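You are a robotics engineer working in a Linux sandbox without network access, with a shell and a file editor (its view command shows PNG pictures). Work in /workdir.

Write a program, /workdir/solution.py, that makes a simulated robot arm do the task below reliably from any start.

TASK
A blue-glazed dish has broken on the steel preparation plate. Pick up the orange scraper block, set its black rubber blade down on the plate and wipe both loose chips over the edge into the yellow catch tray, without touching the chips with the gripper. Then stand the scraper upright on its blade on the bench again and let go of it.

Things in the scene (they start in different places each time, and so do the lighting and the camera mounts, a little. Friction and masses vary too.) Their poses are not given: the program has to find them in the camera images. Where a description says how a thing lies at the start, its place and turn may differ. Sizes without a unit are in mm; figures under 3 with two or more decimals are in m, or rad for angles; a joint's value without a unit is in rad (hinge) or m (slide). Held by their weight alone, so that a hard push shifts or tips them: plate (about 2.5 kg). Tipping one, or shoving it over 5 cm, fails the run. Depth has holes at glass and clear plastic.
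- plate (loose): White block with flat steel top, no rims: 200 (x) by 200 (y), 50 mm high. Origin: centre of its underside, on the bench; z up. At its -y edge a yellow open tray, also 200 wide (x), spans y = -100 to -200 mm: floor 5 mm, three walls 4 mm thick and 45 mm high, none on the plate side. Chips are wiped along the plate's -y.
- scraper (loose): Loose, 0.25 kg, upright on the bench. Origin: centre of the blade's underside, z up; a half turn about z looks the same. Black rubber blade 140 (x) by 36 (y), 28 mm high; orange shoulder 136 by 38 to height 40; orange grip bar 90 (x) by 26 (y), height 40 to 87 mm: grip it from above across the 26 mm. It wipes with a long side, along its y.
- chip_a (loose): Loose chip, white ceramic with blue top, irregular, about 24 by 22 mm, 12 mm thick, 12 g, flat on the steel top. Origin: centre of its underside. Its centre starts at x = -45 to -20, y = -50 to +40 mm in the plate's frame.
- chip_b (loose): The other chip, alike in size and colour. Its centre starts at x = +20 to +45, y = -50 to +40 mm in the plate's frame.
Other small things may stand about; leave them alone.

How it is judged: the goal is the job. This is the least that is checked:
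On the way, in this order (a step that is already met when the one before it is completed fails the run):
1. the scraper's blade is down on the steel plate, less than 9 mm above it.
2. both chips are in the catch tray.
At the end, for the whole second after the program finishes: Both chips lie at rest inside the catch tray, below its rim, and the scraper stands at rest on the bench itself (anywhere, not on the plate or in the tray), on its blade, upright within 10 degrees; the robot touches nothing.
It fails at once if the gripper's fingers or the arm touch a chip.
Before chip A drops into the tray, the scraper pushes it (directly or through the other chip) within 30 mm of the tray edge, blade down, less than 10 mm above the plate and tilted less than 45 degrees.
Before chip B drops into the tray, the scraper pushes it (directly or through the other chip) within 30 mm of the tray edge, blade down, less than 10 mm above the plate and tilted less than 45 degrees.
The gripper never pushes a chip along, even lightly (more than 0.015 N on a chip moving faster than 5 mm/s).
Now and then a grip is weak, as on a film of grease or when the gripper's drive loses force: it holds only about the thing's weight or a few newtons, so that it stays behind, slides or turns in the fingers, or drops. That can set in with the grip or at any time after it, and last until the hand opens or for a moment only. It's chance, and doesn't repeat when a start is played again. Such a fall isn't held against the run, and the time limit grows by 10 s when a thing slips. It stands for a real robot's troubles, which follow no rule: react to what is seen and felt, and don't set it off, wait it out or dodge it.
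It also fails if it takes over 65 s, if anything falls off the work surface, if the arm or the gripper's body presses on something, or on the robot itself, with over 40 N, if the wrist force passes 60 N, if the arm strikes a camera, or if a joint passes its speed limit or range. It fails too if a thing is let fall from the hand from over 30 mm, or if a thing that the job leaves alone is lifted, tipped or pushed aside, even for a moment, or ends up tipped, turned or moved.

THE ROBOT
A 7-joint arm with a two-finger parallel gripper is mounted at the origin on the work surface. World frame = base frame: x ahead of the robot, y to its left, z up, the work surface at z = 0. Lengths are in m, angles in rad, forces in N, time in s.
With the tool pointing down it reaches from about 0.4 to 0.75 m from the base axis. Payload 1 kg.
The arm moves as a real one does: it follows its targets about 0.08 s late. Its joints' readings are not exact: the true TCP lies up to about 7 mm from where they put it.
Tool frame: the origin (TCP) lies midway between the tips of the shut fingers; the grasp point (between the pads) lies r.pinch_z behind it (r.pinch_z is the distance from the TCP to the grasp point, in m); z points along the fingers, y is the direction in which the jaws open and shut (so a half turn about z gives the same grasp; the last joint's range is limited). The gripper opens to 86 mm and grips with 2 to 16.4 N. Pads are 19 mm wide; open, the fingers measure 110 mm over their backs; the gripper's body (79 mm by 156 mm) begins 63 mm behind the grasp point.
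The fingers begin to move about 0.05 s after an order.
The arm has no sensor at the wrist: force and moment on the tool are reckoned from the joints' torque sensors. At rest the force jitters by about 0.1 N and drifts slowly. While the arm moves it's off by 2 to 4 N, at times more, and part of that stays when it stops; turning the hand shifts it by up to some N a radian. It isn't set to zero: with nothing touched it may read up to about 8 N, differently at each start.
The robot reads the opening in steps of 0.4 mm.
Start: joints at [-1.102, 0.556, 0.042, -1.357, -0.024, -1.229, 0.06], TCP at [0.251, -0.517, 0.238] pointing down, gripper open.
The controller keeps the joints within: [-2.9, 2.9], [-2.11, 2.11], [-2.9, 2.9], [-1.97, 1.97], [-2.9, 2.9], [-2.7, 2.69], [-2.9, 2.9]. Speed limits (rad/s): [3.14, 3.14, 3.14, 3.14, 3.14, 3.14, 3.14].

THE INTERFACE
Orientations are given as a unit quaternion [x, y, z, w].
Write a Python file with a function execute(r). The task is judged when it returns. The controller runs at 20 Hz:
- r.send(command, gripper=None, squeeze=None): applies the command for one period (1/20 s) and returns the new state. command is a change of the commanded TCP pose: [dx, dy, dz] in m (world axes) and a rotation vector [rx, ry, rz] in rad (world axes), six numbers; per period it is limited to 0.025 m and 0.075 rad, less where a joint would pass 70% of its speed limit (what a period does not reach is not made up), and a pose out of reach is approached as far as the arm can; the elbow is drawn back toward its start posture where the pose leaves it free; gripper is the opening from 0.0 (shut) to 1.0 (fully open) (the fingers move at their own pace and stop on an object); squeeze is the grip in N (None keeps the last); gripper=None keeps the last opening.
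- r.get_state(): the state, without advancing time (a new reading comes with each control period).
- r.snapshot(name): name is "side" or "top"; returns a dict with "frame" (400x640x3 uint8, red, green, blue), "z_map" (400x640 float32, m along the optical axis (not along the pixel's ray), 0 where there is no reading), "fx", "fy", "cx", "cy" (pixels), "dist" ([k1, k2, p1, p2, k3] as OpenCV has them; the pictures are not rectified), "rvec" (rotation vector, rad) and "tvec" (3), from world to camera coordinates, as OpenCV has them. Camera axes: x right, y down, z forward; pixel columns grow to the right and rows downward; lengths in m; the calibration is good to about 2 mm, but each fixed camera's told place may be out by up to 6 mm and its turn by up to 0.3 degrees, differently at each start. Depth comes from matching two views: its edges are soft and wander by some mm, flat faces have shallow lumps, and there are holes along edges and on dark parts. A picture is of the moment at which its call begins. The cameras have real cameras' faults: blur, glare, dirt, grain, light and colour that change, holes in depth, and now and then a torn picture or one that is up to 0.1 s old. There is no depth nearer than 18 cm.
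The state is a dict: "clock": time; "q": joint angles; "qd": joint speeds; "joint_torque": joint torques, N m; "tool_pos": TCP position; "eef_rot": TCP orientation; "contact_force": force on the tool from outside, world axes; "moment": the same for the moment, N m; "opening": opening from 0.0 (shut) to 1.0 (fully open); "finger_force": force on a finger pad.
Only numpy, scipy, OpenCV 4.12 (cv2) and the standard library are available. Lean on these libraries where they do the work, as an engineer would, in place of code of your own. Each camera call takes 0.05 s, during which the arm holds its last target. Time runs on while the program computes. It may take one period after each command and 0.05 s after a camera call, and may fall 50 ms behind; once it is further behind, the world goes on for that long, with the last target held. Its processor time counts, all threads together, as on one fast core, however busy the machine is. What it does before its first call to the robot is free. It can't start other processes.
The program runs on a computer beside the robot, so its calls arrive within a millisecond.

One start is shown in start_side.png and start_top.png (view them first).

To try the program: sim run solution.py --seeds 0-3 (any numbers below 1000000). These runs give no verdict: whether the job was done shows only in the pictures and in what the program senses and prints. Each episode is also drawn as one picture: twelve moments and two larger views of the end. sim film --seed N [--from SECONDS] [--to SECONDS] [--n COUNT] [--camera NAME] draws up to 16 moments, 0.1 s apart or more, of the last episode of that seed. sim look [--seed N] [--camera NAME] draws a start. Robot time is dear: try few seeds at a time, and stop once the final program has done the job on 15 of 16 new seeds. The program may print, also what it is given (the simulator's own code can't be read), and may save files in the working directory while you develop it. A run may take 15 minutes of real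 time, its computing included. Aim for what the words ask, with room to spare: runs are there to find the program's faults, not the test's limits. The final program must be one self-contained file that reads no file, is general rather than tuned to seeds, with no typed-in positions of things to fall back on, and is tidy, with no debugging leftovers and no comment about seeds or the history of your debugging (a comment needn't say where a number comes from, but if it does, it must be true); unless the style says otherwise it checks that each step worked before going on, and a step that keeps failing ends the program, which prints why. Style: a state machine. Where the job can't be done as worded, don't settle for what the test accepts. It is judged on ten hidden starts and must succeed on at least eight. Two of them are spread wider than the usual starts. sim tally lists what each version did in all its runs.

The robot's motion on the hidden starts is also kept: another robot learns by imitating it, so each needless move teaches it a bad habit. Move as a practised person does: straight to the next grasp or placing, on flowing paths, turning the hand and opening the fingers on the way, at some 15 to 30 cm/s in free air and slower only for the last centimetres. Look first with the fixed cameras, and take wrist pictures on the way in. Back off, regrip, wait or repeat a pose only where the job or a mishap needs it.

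View /workdir/start_side.png

View /workdir/start_top.png

```bash
cd /workdir; ls -la; sim --help; sim run --help; sim look --help; nproc; python3 -V
```

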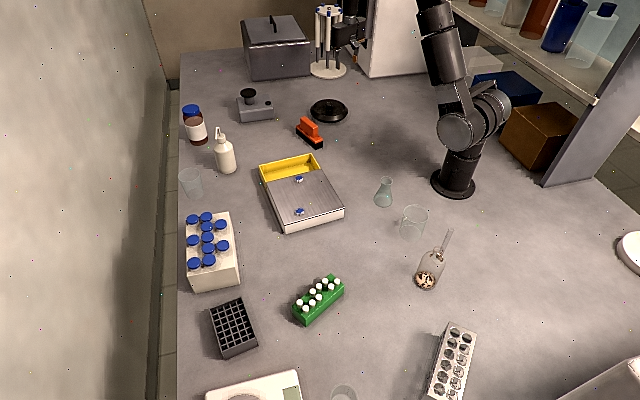

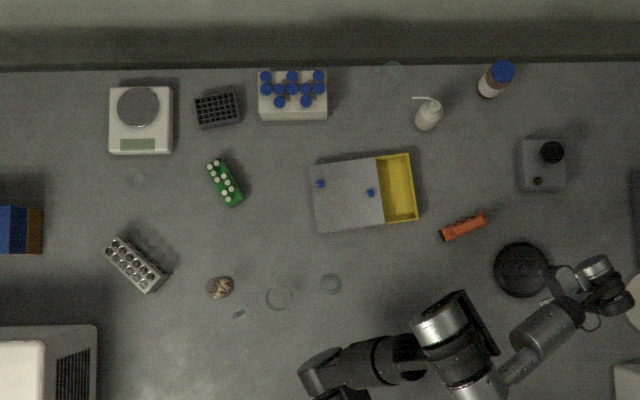

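```text
total 812
drwxr-xr-x  3 agent agent   4096 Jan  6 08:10 .
drwxr-xr-x 23 root  root    4096 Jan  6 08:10 ..
drwxr-xr-x  2 agent agent   4096 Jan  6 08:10 pics
-rw-r--r--  1 agent agent 402984 Jan  1  1970 start_side.png
-rw-r--r--  1 agent agent 412783 Jan  1  1970 start_top.png
usage: sim [-h] {run,look,film,tally} ...

positional arguments:
  {run,look,film,tally}

options:
  -h, --help            show this help message and exit
usage: sim run [-h] [--seeds SEEDS] [--film] program

positional arguments:
  program

options:
  -h, --help     show this help message and exit
  --seeds SEEDS
  --film
usage: sim look [-h] [--seed SEED] [--camera CAMERA]

options:
  -h, --help       show this help message and exit
  --seed SEED
  --camera CAMERA
4
Python 3.13.15
```

```bash
cd /workdir; mkdir -p data; cat > grab.py <<'E'
import pickle, time, os
def execute(r):
    d={'state':r.get_state(),'pinch':r.pinch_z}
    for n in ('top','side'):
        d[n]=[r.snapshot(n) for _ in range(3)]
    print([a for a in dir(r) if not a.startswith('_')], d['state'], r.pinch_z)
    for n in ('top','side'): print({k:v for k,v in d[n][0].items() if k not in('frame','z_map')})
    pickle.dump(d,open('data/g%d.pkl'%time.time_ns(),'wb'))
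E
time sim run grab.py --seeds 0-7; ls data pics; sim tally
```

```text
seed 0: ran (1.6 s)
  peaks (forces smoothed over 0.04 s; joint_speed as a share of its limit): {'wrist_N': 1.53, 'joint_speed': 0.01}
  printed:
    ['Unreachable', 'get_state', 'pinch_z', 'send', 'snapshot'] {'clock': 0.0, 'q': array([-1.10244192,  0.56692324,  0.04389587, -1.36634448, -0.02123785,
           -1.2295121 ,  0.06033369]), 'qd': array([-3.00971757e-03,  1.28774102e-02,  1.31221362e-03, -9.77483554e-03,
            3.00758411e-03,  6.76670251e-04, -8.25792612e-05]), 'joint_torque': array([-1.07236697e+00, -3.08257730e+01, -2.63267791e+00,  9.66606823e+00,
           -1.11549770e+00,  1.97733243e-02,  5.61453084e-02]), 'tool_pos': array([ 0.25029488, -0.51257619,  0.22883356]), 'eef_rot': array([ 0.84769143, -0.53038591, -0.00817956, -0.00656591]), 'contact_force': array([ 1.32515863,  1.04965681, -1.66266129]), 'moment': array([ 0.15975652, -0.15004458,  0.03151658]), 'finger_force': 0.0, 'opening': 1.0016366612111294} 0.0115
    {'fx': 504.2222222222223, 'fy': 504.2222222222223, 'cx': 333.5, 'cy': 211.38888888888889, 'dist': array([-0.0024,  0.    ,  0.    ,  0.    ,  0.    ]), 'rvec': array([ 2.15921575, -2.17498628,  0.11784206]), 'tvec': array([0.01413887, 0.50186872, 1.44584677])}
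    {'fx': 360.09444444444443, 'fy': 359.6388888888889, 'cx': 323.3777777777778, 'cy': 199.73888888888888, 'dist': array([-0.0562 ,  0.06441,  0.0006 ,  0.00081, -0.02084]), 'rvec': array([ 0.34027357,  2.78676116, -1.14566317]), 'tvec': array([ 0.48008567, -0.0480904 ,  1.28238437])}
seed 1: ran (1.6 s)
  peaks (forces smoothed over 0.04 s; joint_speed as a share of its limit): {'wrist_N': 1.53, 'joint_speed': 0.01}
  printed:
    ['Unreachable', 'get_state', 'pinch_z', 'send', 'snapshot'] {'clock': 0.0, 'q': array([-1.10242073,  0.56694266,  0.04386631, -1.36636557, -0.02123186,
           -1.22945604,  0.06029181]), 'qd': array([-2.92213460e-03,  1.30998396e-02,  2.45490368e-03, -9.25669893e-03,
            3.08276593e-03,  2.22046218e-04,  8.90117573e-05]), 'joint_torque': array([  0.61591274, -30.26030117,  -1.348686  ,   8.66257006,
            -0.43907653,  -0.32857417,  -0.03432292]), 'tool_pos': array([ 0.25029638, -0.51258057,  0.22881668]), 'eef_rot': array([ 0.84770112, -0.53037059, -0.00817509, -0.0065585 ]), 'contact_force': array([-0.25735471, -2.06822152, -0.45754335]), 'moment': array([-0.01118831,  0.00051873, -0.04517071]), 'finger_force': 0.0, 'opening': 1.0016366612111294} 0.0115
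    {'fx': 504.2222222222223, 'fy': 504.2222222222223, 'cx': 333.5, 'cy': 211.38888888888889, 'dist': array([-0.0024,  0.    ,  0.    ,  0.    ,  0.    ]), 'rvec': array([ 2.13916169, -2.18303388,  0.1206387 ]), 'tvec': array([0.03650981, 0.49685341, 1.46500357])}
    {'fx': 360.09444444444443, 'fy': 359.6388888888889, 'cx': 323.3777777777778, 'cy': 199.73888888888888, 'dist': array([-0.0562 ,  0.06441,  0.0006 ,  0.00081, -0.02084]), 'rvec': array([ 0.40965676,  2.79536551, -1.14516825]), 'tvec': array([ 0.46971556, -0.07867161,  1.30302265])}
seed 2: ran (1.6 s)
  peaks (forces smoothed over 0.04 s; joint_speed as a share of its limit): {'wrist_N': 1.53, 'joint_speed': 0.01}
  printed:
    ['Unreachable', 'get_state', 'pinch_z', 'send', 'snapshot'] {'clock': 0.0, 'q': array([-1.10239221,  0.56694338,  0.04387994, -1.36634646, -0.02125491,
           -1.22943904,  0.06030593]), 'qd': array([-2.03742670e-03,  1.33388067e-02,  2.16716920e-03, -1.02114766e-02,
            3.00882958e-03, -8.35570864e-05, -9.61279016e-05]), 'joint_torque': array([-4.32604660e-02, -3.07762803e+01, -1.86376136e+00,  9.53248023e+00,
           -8.20371438e-01, -9.39988772e-02, -9.23708731e-03]), 'tool_pos': array([ 0.2503185 , -0.51258683,  0.22882255]), 'eef_rot': array([ 0.84771016, -0.53035651, -0.00816303, -0.00654339]), 'contact_force': array([-0.11246507,  0.08959727, -1.71095549]), 'moment': array([ 0.04349596, -0.1202967 , -0.01330199]), 'finger_force': 0.0, 'opening': 1.0016366612111294} 0.0115
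    {'fx': 504.2222222222223, 'fy': 504.2222222222223, 'cx': 333.5, 'cy': 211.38888888888889, 'dist': array([-0.0024,  0.    ,  0.    ,  0.    ,  0.    ]), 'rvec': array([ 2.19057723, -2.15635679,  0.14350035]), 'tvec': array([0.00376735, 0.50566914, 1.47088758])}
    {'fx': 360.09444444444443, 'fy': 359.6388888888889, 'cx': 323.3777777777778, 'cy': 199.73888888888888, 'dist': array([-0.0562 ,  0.06441,  0.0006 ,  0.00081, -0.02084]), 'rvec': array([ 0.32671271,  2.81349533, -1.13815186]), 'tvec': array([ 0.49967787, -0.04992781,  1.30860179])}
seed 3: ran (1.6 s)
  peaks (forces smoothed over 0.04 s; joint_speed as a share of its limit): {'wrist_N': 1.53, 'joint_speed': 0.01}
  printed:
    ['Unreachable', 'get_state', 'pinch_z', 'send', 'snapshot'] {'clock': 0.0, 'q': array([-1.10241276,  0.56693957,  0.04385878, -1.36634887, -0.02120334,
           -1.22946721,  0.06031261]), 'qd': array([-0.00235006,  0.01345701,  0.00169004, -0.01007203,  0.00271866,
           -0.000597  , -0.00017423]), 'joint_torque': array([ -0.71093144, -28.91519856,  -2.13865534,   8.49757792,
            -0.74747698,  -0.08169149,   0.05888292]), 'tool_pos': array([ 0.25030553, -0.51257878,  0.22882313]), 'eef_rot': array([ 0.84769334, -0.53038307, -0.00816609, -0.00656626]), 'contact_force': array([0.82001117, 0.70395998, 1.45800867]), 'moment': array([-0.01624291, -0.07181292,  0.03174343]), 'finger_force': 0.0, 'opening': 1.0016366612111294} 0.0115
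    {'fx': 504.2222222222223, 'fy': 504.2222222222223, 'cx': 333.5, 'cy': 211.38888888888889, 'dist': array([-0.0024,  0.    ,  0.    ,  0.    ,  0.    ]), 'rvec': array([ 2.19894083, -2.14867997,  0.08750125]), 'tvec': array([0.02407021, 0.48247233, 1.48206927])}
    {'fx': 360.09444444444443, 'fy': 359.6388888888889, 'cx': 323.3777777777778, 'cy': 199.73888888888888, 'dist': array([-0.0562 ,  0.06441,  0.0006 ,  0.00081, -0.02084]), 'rvec': array([ 0.33971044,  2.77824369, -1.18825965]), 'tvec': array([ 0.46773558, -0.0281833 ,  1.29167394])}
seed 4: ran (1.6 s)
  peaks (forces smoothed over 0.04 s; joint_speed as a share of its limit): {'wrist_N': 1.53, 'joint_speed': 0.01}
  printed:
    ['Unreachable', 'get_state', 'pinch_z', 'send', 'snapshot'] {'clock': 0.0, 'q': array([-1.10241574,  0.56694355,  0.04387396, -1.36633187, -0.02122744,
           -1.22946865,  0.06026663]), 'qd': array([-0.00258395,  0.01285949,  0.00153328, -0.00963358,  0.00294837,
           -0.00035255, -0.00017579]), 'joint_torque': array([  1.47985407, -30.11981327,  -0.35497177,   9.33731122,
             0.17436132,   0.09962337,   0.11024833]), 'tool_pos': array([ 0.2503087 , -0.51258691,  0.22882653]), 'eef_rot': array([ 0.84771033, -0.53035605, -0.00816418, -0.00655722]), 'contact_force': array([-2.84290656, -0.88115522, -0.49011697]), 'moment': array([-0.13356261,  0.39645069,  0.14113781]), 'finger_force': 0.0, 'opening': 1.0016366612111294} 0.0115
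    {'fx': 504.2222222222223, 'fy': 504.2222222222223, 'cx': 333.5, 'cy': 211.38888888888889, 'dist': array([-0.0024,  0.    ,  0.    ,  0.    ,  0.    ]), 'rvec': array([ 2.16791709, -2.14345894,  0.11308151]), 'tvec': array([0.02384943, 0.50249641, 1.46692091])}
    {'fx': 360.09444444444443, 'fy': 359.6388888888889, 'cx': 323.3777777777778, 'cy': 199.73888888888888, 'dist': array([-0.0562 ,  0.06441,  0.0006 ,  0.00081, -0.02084]), 'rvec': array([ 0.42495701,  2.77022334, -1.12689185]), 'tvec': array([ 0.45219701, -0.05584548,  1.31249695])}
seed 5: ran (1.6 s)
  peaks (forces smoothed over 0.04 s; joint_speed as a share of its limit): {'wrist_N': 1.53, 'joint_speed': 0.01}
  printed:
    ['Unreachable', 'get_state', 'pinch_z', 'send', 'snapshot'] {'clock': 0.0, 'q': array([-1.10241116,  0.56692108,  0.04386845, -1.36638118, -0.02122341,
           -1.22949528,  0.06026021]), 'qd': array([-0.00270455,  0.01259455,  0.00199037, -0.00978417,  0.00298266,
           -0.00098797, -0.00052304]), 'joint_torque': array([ 4.05407335e-01, -2.98981227e+01, -1.27914594e+00,  8.62603510e+00,
           -2.36020721e-01, -4.44515953e-01, -1.40405639e-02]), 'tool_pos': array([ 0.25029581, -0.51256102,  0.22882373]), 'eef_rot': array([ 0.84771171, -0.53035333, -0.00818765, -0.00657014]), 'contact_force': array([-0.3826656 , -1.00797832, -0.42230538]), 'moment': array([-0.38561976,  0.16173729, -0.0249061 ]), 'finger_force': 0.0, 'opening': 1.0016366612111294} 0.0115
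    {'fx': 504.2222222222223, 'fy': 504.2222222222223, 'cx': 333.5, 'cy': 211.38888888888889, 'dist': array([-0.0024,  0.    ,  0.    ,  0.    ,  0.    ]), 'rvec': array([ 2.15797309, -2.19164452,  0.12796845]), 'tvec': array([0.02131359, 0.49011616, 1.46086551])}
    {'fx': 360.09444444444443, 'fy': 359.6388888888889, 'cx': 323.3777777777778, 'cy': 199.73888888888888, 'dist': array([-0.0562 ,  0.06441,  0.0006 ,  0.00081, -0.02084]), 'rvec': array([ 0.39254604,  2.7968789 , -1.16503107]), 'tvec': array([ 0.47035017, -0.0510926 ,  1.2966847 ])}
seed 6: ran (1.6 s)
  peaks (forces smoothed over 0.04 s; joint_speed as a share of its limit): {'wrist_N': 1.53, 'joint_speed': 0.01}
  printed:
    ['Unreachable', 'get_state', 'pinch_z', 'send', 'snapshot'] {'clock': 0.0, 'q': array([-1.10244382,  0.5669176 ,  0.04386768, -1.36635796, -0.02126196,
           -1.2294427 ,  0.06029687]), 'qd': array([-0.0023713 ,  0.0128126 ,  0.00161711, -0.00958928,  0.00284056,
           -0.00038915, -0.00011907]), 'joint_torque': array([ -0.24561669, -29.8337995 ,  -1.75087363,   9.61448528,
            -1.04146894,   0.40006027,  -0.32441539]), 'tool_pos': array([ 0.25028198, -0.51259858,  0.22883453]), 'eef_rot': array([ 0.84769689, -0.53037785, -0.00816168, -0.00653496]), 'contact_force': array([0.07032057, 1.87204064, 0.08460296]), 'moment': array([ 0.28442183,  0.00672268, -0.32684757]), 'finger_force': 0.0, 'opening': 1.0016366612111294} 0.0115
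    {'fx': 504.2222222222223, 'fy': 504.2222222222223, 'cx': 333.5, 'cy': 211.38888888888889, 'dist': array([-0.0024,  0.    ,  0.    ,  0.    ,  0.    ]), 'rvec': array([ 2.18824041, -2.1602784 ,  0.10569688]), 'tvec': array([1.90331192e-04, 5.04637080e-01, 1.46466736e+00])}
    {'fx': 360.09444444444443, 'fy': 359.6388888888889, 'cx': 323.3777777777778, 'cy': 199.73888888888888, 'dist': array([-0.0562 ,  0.06441,  0.0006 ,  0.00081, -0.02084]), 'rvec': array([ 0.3640449 ,  2.76859085, -1.15887255]), 'tvec': array([ 0.46199662, -0.02890866,  1.29897367])}
seed 7: ran (1.6 s)
  peaks (forces smoothed over 0.04 s; joint_speed as a share of its limit): {'wrist_N': 1.53, 'joint_speed': 0.01}
  printed:
    ['Unreachable', 'get_state', 'pinch_z', 'send', 'snapshot'] {'clock': 0.0, 'q': array([-1.10243606,  0.56694427,  0.04386317, -1.36638932, -0.02122727,
           -1.22948842,  0.06029576]), 'qd': array([-2.38367209e-03,  1.31780326e-02,  2.29974603e-03, -1.01180881e-02,
            2.93936515e-03,  1.73690857e-06, -4.00072813e-04]), 'joint_torque': array([  0.0647102 , -29.86205374,  -1.75792673,   8.4944111 ,
            -0.59321642,  -0.43818102,  -0.0456865 ]), 'tool_pos': array([ 0.25027833, -0.51256629,  0.22880828]), 'eef_rot': array([ 0.84769477, -0.53038017, -0.00819974, -0.00657364]), 'contact_force': array([ 0.48714256, -1.22567311, -0.04237836]), 'moment': array([-0.14760382, -0.04839094, -0.04829535]), 'finger_force': 0.0, 'opening': 1.0016366612111294} 0.0115
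    {'fx': 504.2222222222223, 'fy': 504.2222222222223, 'cx': 333.5, 'cy': 211.38888888888889, 'dist': array([-0.0024,  0.    ,  0.    ,  0.    ,  0.    ]), 'rvec': array([ 2.1863949 , -2.12352951,  0.11484749]), 'tvec': array([0.01950899, 0.49822931, 1.44750928])}
    {'fx': 360.09444444444443, 'fy': 359.6388888888889, 'cx': 323.3777777777778, 'cy': 199.73888888888888, 'dist': array([-0.0562 ,  0.06441,  0.0006 ,  0.00081, -0.02084]), 'rvec': array([ 0.42250573,  2.8116895 , -1.11423733]), 'tvec': array([ 0.45634908, -0.0917904 ,  1.28995797])}
8 run
data:
g1799223041622903426.pkl
g1799223041985120033.pkl
g1799223042108997186.pkl
g1799223042142240442.pkl
g1799223052302210904.pkl
g1799223053082483160.pkl
g1799223053863931877.pkl
g1799223053933898911.pkl

pics:
version 1, grab.py: 8 runs, on seeds 0-7; peak wrist force 2 N, highest fall 0 mm, largest shift of a thing to be left alone 0 mm
The program as it stands hasn't run.

real	0m22.755s
user	0m0.035s
sys	0m0.008s
```

```bash
cd /workdir; cat > v.py <<'E'
import pickle,glob,cv2,numpy as np
fs=sorted(glob.glob('data/g*.pkl'))
D=[pickle.load(open(f,'rb')) for f in fs]
for n in('top','side'):
    ims=[d[n][0]['frame'][...,::-1] for d in D]
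    cv2.imwrite(f'{n}_all.png',np.vstack([np.hstack(ims[i:i+2]) for i in range(0,8,2)]))
E
python3 v.py; ls pics
```

View /workdir/top_all.png

View /workdir/side_all.png

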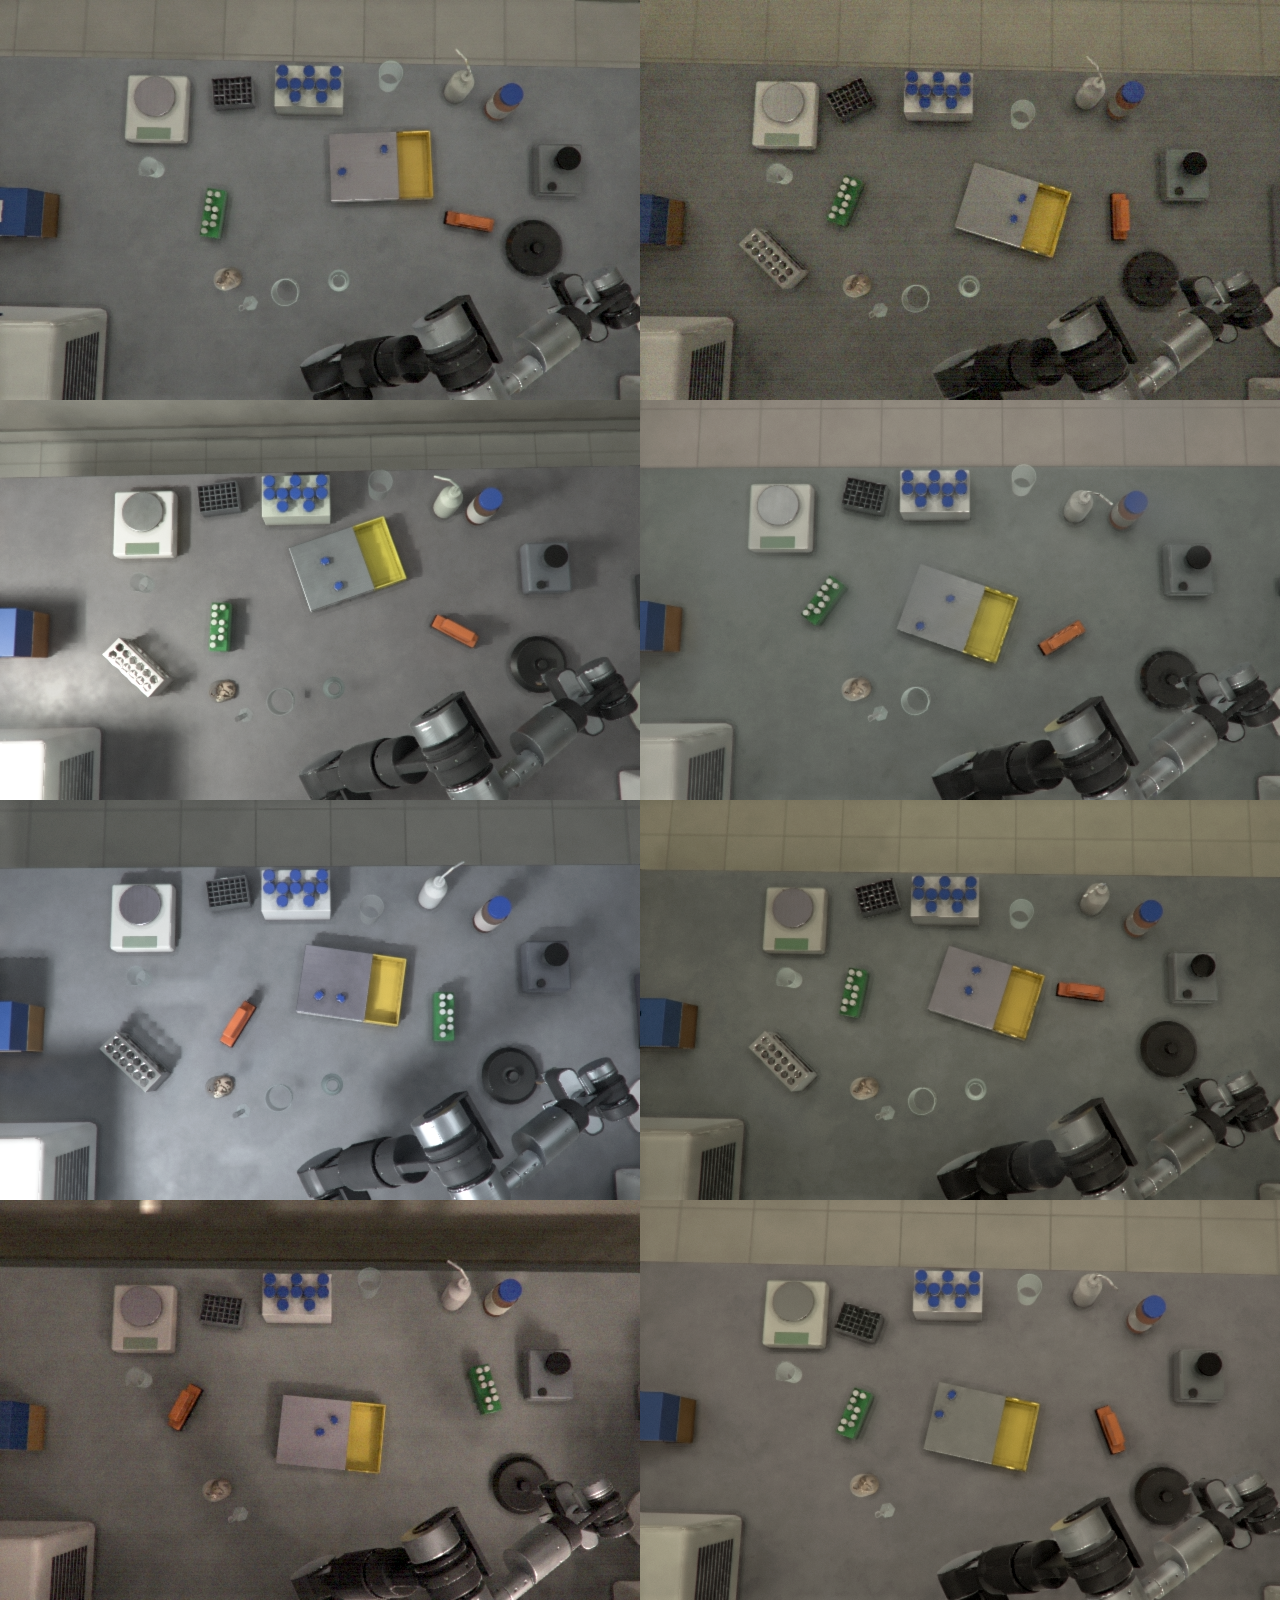

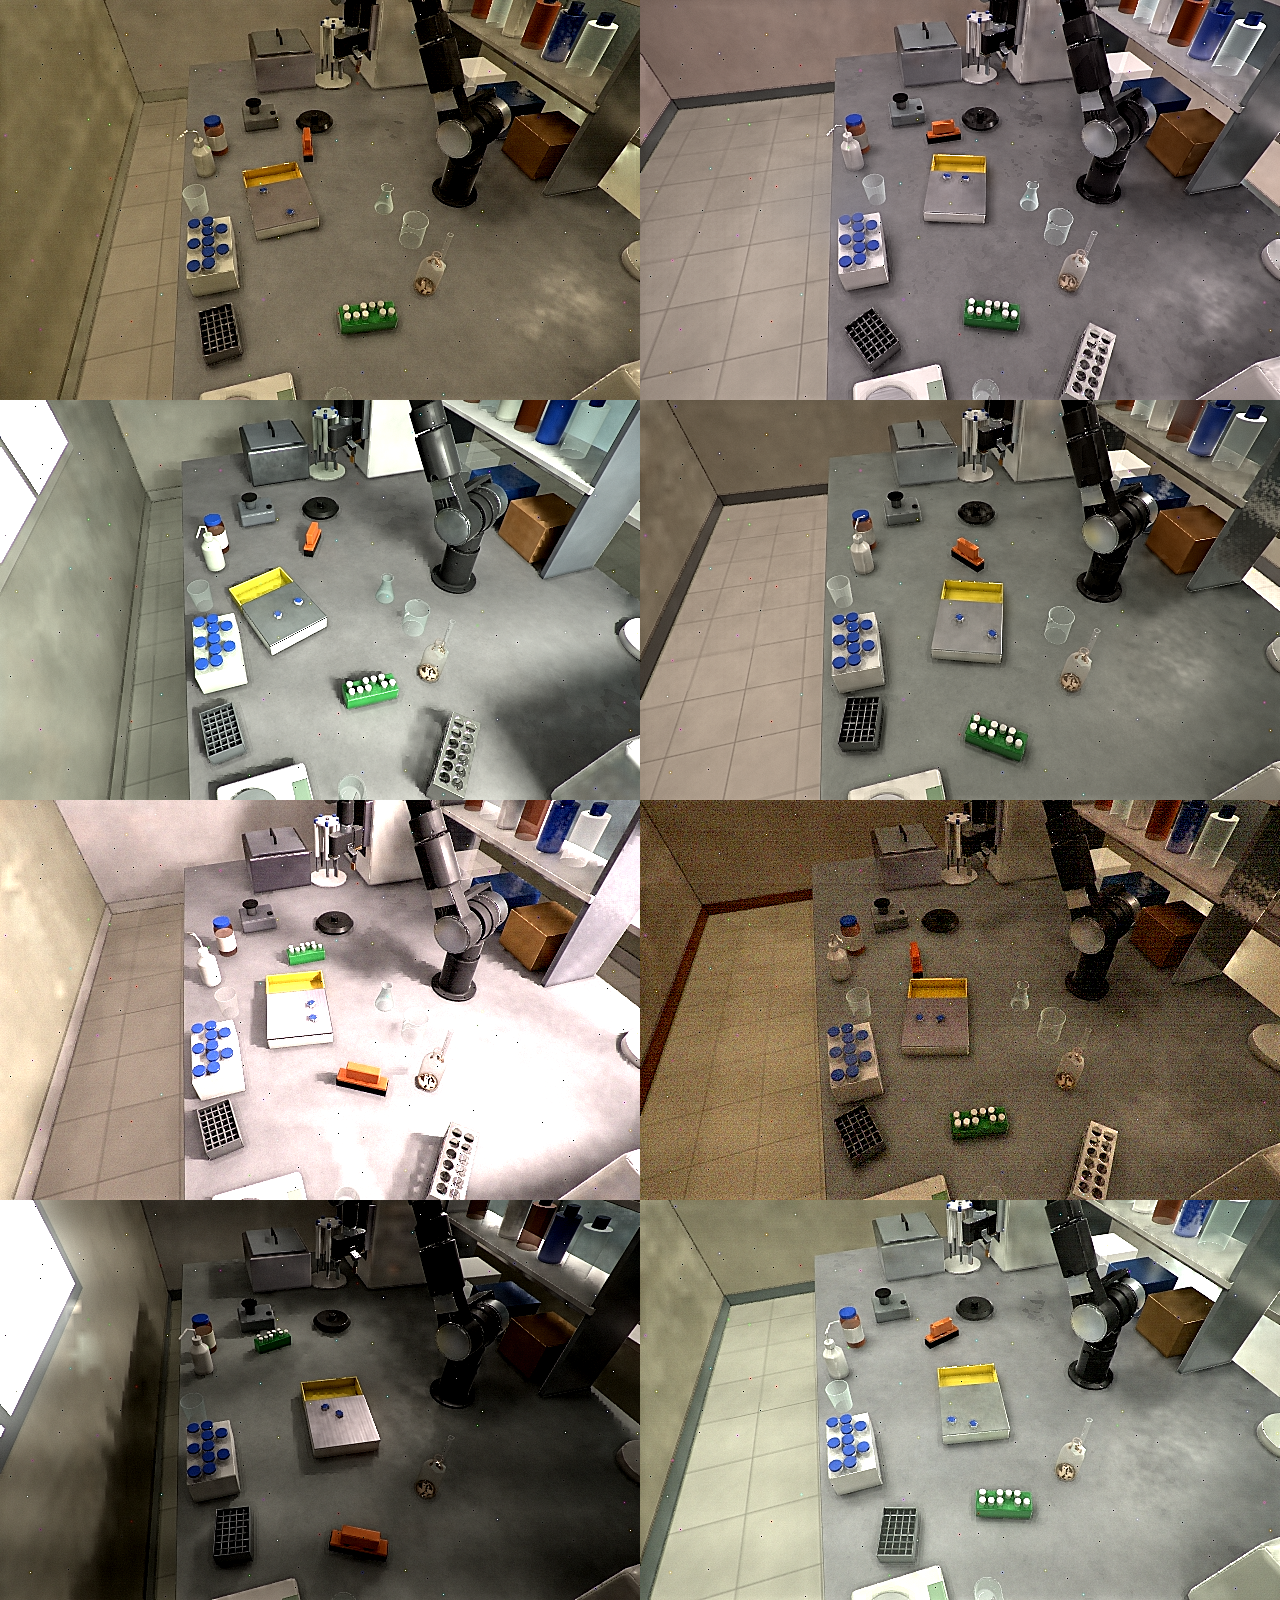

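```bash
cd /workdir; cat > v2.py <<'E'
import pickle,glob,cv2,numpy as np
fs=sorted(glob.glob('data/g*.pkl'))
D=[pickle.load(open(f,'rb')) for f in fs]
def ortho(s,z,img,x0=.3,x1=.8,y0=-.45,y1=.4,res=.001):
    X,Y=np.meshgrid(np.arange(x1,x0,-res),np.arange(y1,y0,-res),indexing='ij')
    P=np.stack([X,Y,X*0+z],-1).reshape(-1,3)
    K=np.array([[s['fx'],0,s['cx']],[0,s['fy'],s['cy']],[0,0,1]])
    uv=cv2.projectPoints(P,s['rvec'],s['tvec'],K,s['dist'])[0].reshape(*X.shape,2).astype('f4')
    return cv2.remap(img,uv[...,0],uv[...,1],cv2.INTER_LINEAR)
def cloud(s):
    K=np.array([[s['fx'],0,s['cx']],[0,s['fy'],s['cy']],[0,0,1]])
    u,v=np.meshgrid(np.arange(640.),np.arange(400.))
    n=cv2.undistortPoints(np.stack([u,v],-1).reshape(-1,1,2),K,s['dist']).reshape(400,640,2)
    p=np.dstack([n,np.ones((400,640))])*s['z_map'][...,None]
    R=cv2.Rodrigues(s['rvec'])[0]
    return (p-s['tvec'])@R
if __name__=='__main__':
  rows=[]
  for d in D[:8]:
    s=d['top'][0]
    print(-cv2.Rodrigues(s['rvec'])[0].T@s['tvec'],-cv2.Rodrigues(d['side'][0]['rvec'])[0].T@d['side'][0]['tvec'])
    h=cloud(s)[...,2]; hc=cv2.applyColorMap(np.clip((h+.02)/.14*255,0,255).astype('u1'),cv2.COLORMAP_TURBO); hc[s['z_map']==0]=0
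    rows.append(np.hstack([ortho(s,.05,s['frame'][...,::-1].copy()),ortho(s,.05,hc)]))
  cv2.imwrite('o1.png',np.vstack(rows[:4]));cv2.imwrite('o2.png',np.vstack(rows[4:]))
E
python3 v2.py
```

View /workdir/o1.png

View /workdir/o2.png

```text
[0.3515469  0.02412235 1.51846012] [0.68968051 0.81074906 0.8689184 ]
[0.33851718 0.04092061 1.51754979] [0.70597421 0.80515486 0.90439784]
[0.32708779 0.0239653  1.51224039] [0.70970077 0.80122362 0.8826412 ]
[0.34459381 0.01339275 1.49118099] [0.71013407 0.78689471 0.86822285]
[0.33704108 0.0358084  1.50330211] [0.6927259  0.79791262 0.88808627]
[0.32814386 0.0108624  1.51562925] [0.72533397 0.77408049 0.897184  ]
[0.3642077  0.00981059 1.505711  ] [0.71028608 0.78745679 0.88148435]
[0.32388407 0.01453822 1.49625663] [0.69169321 0.78263532 0.88865853]
```

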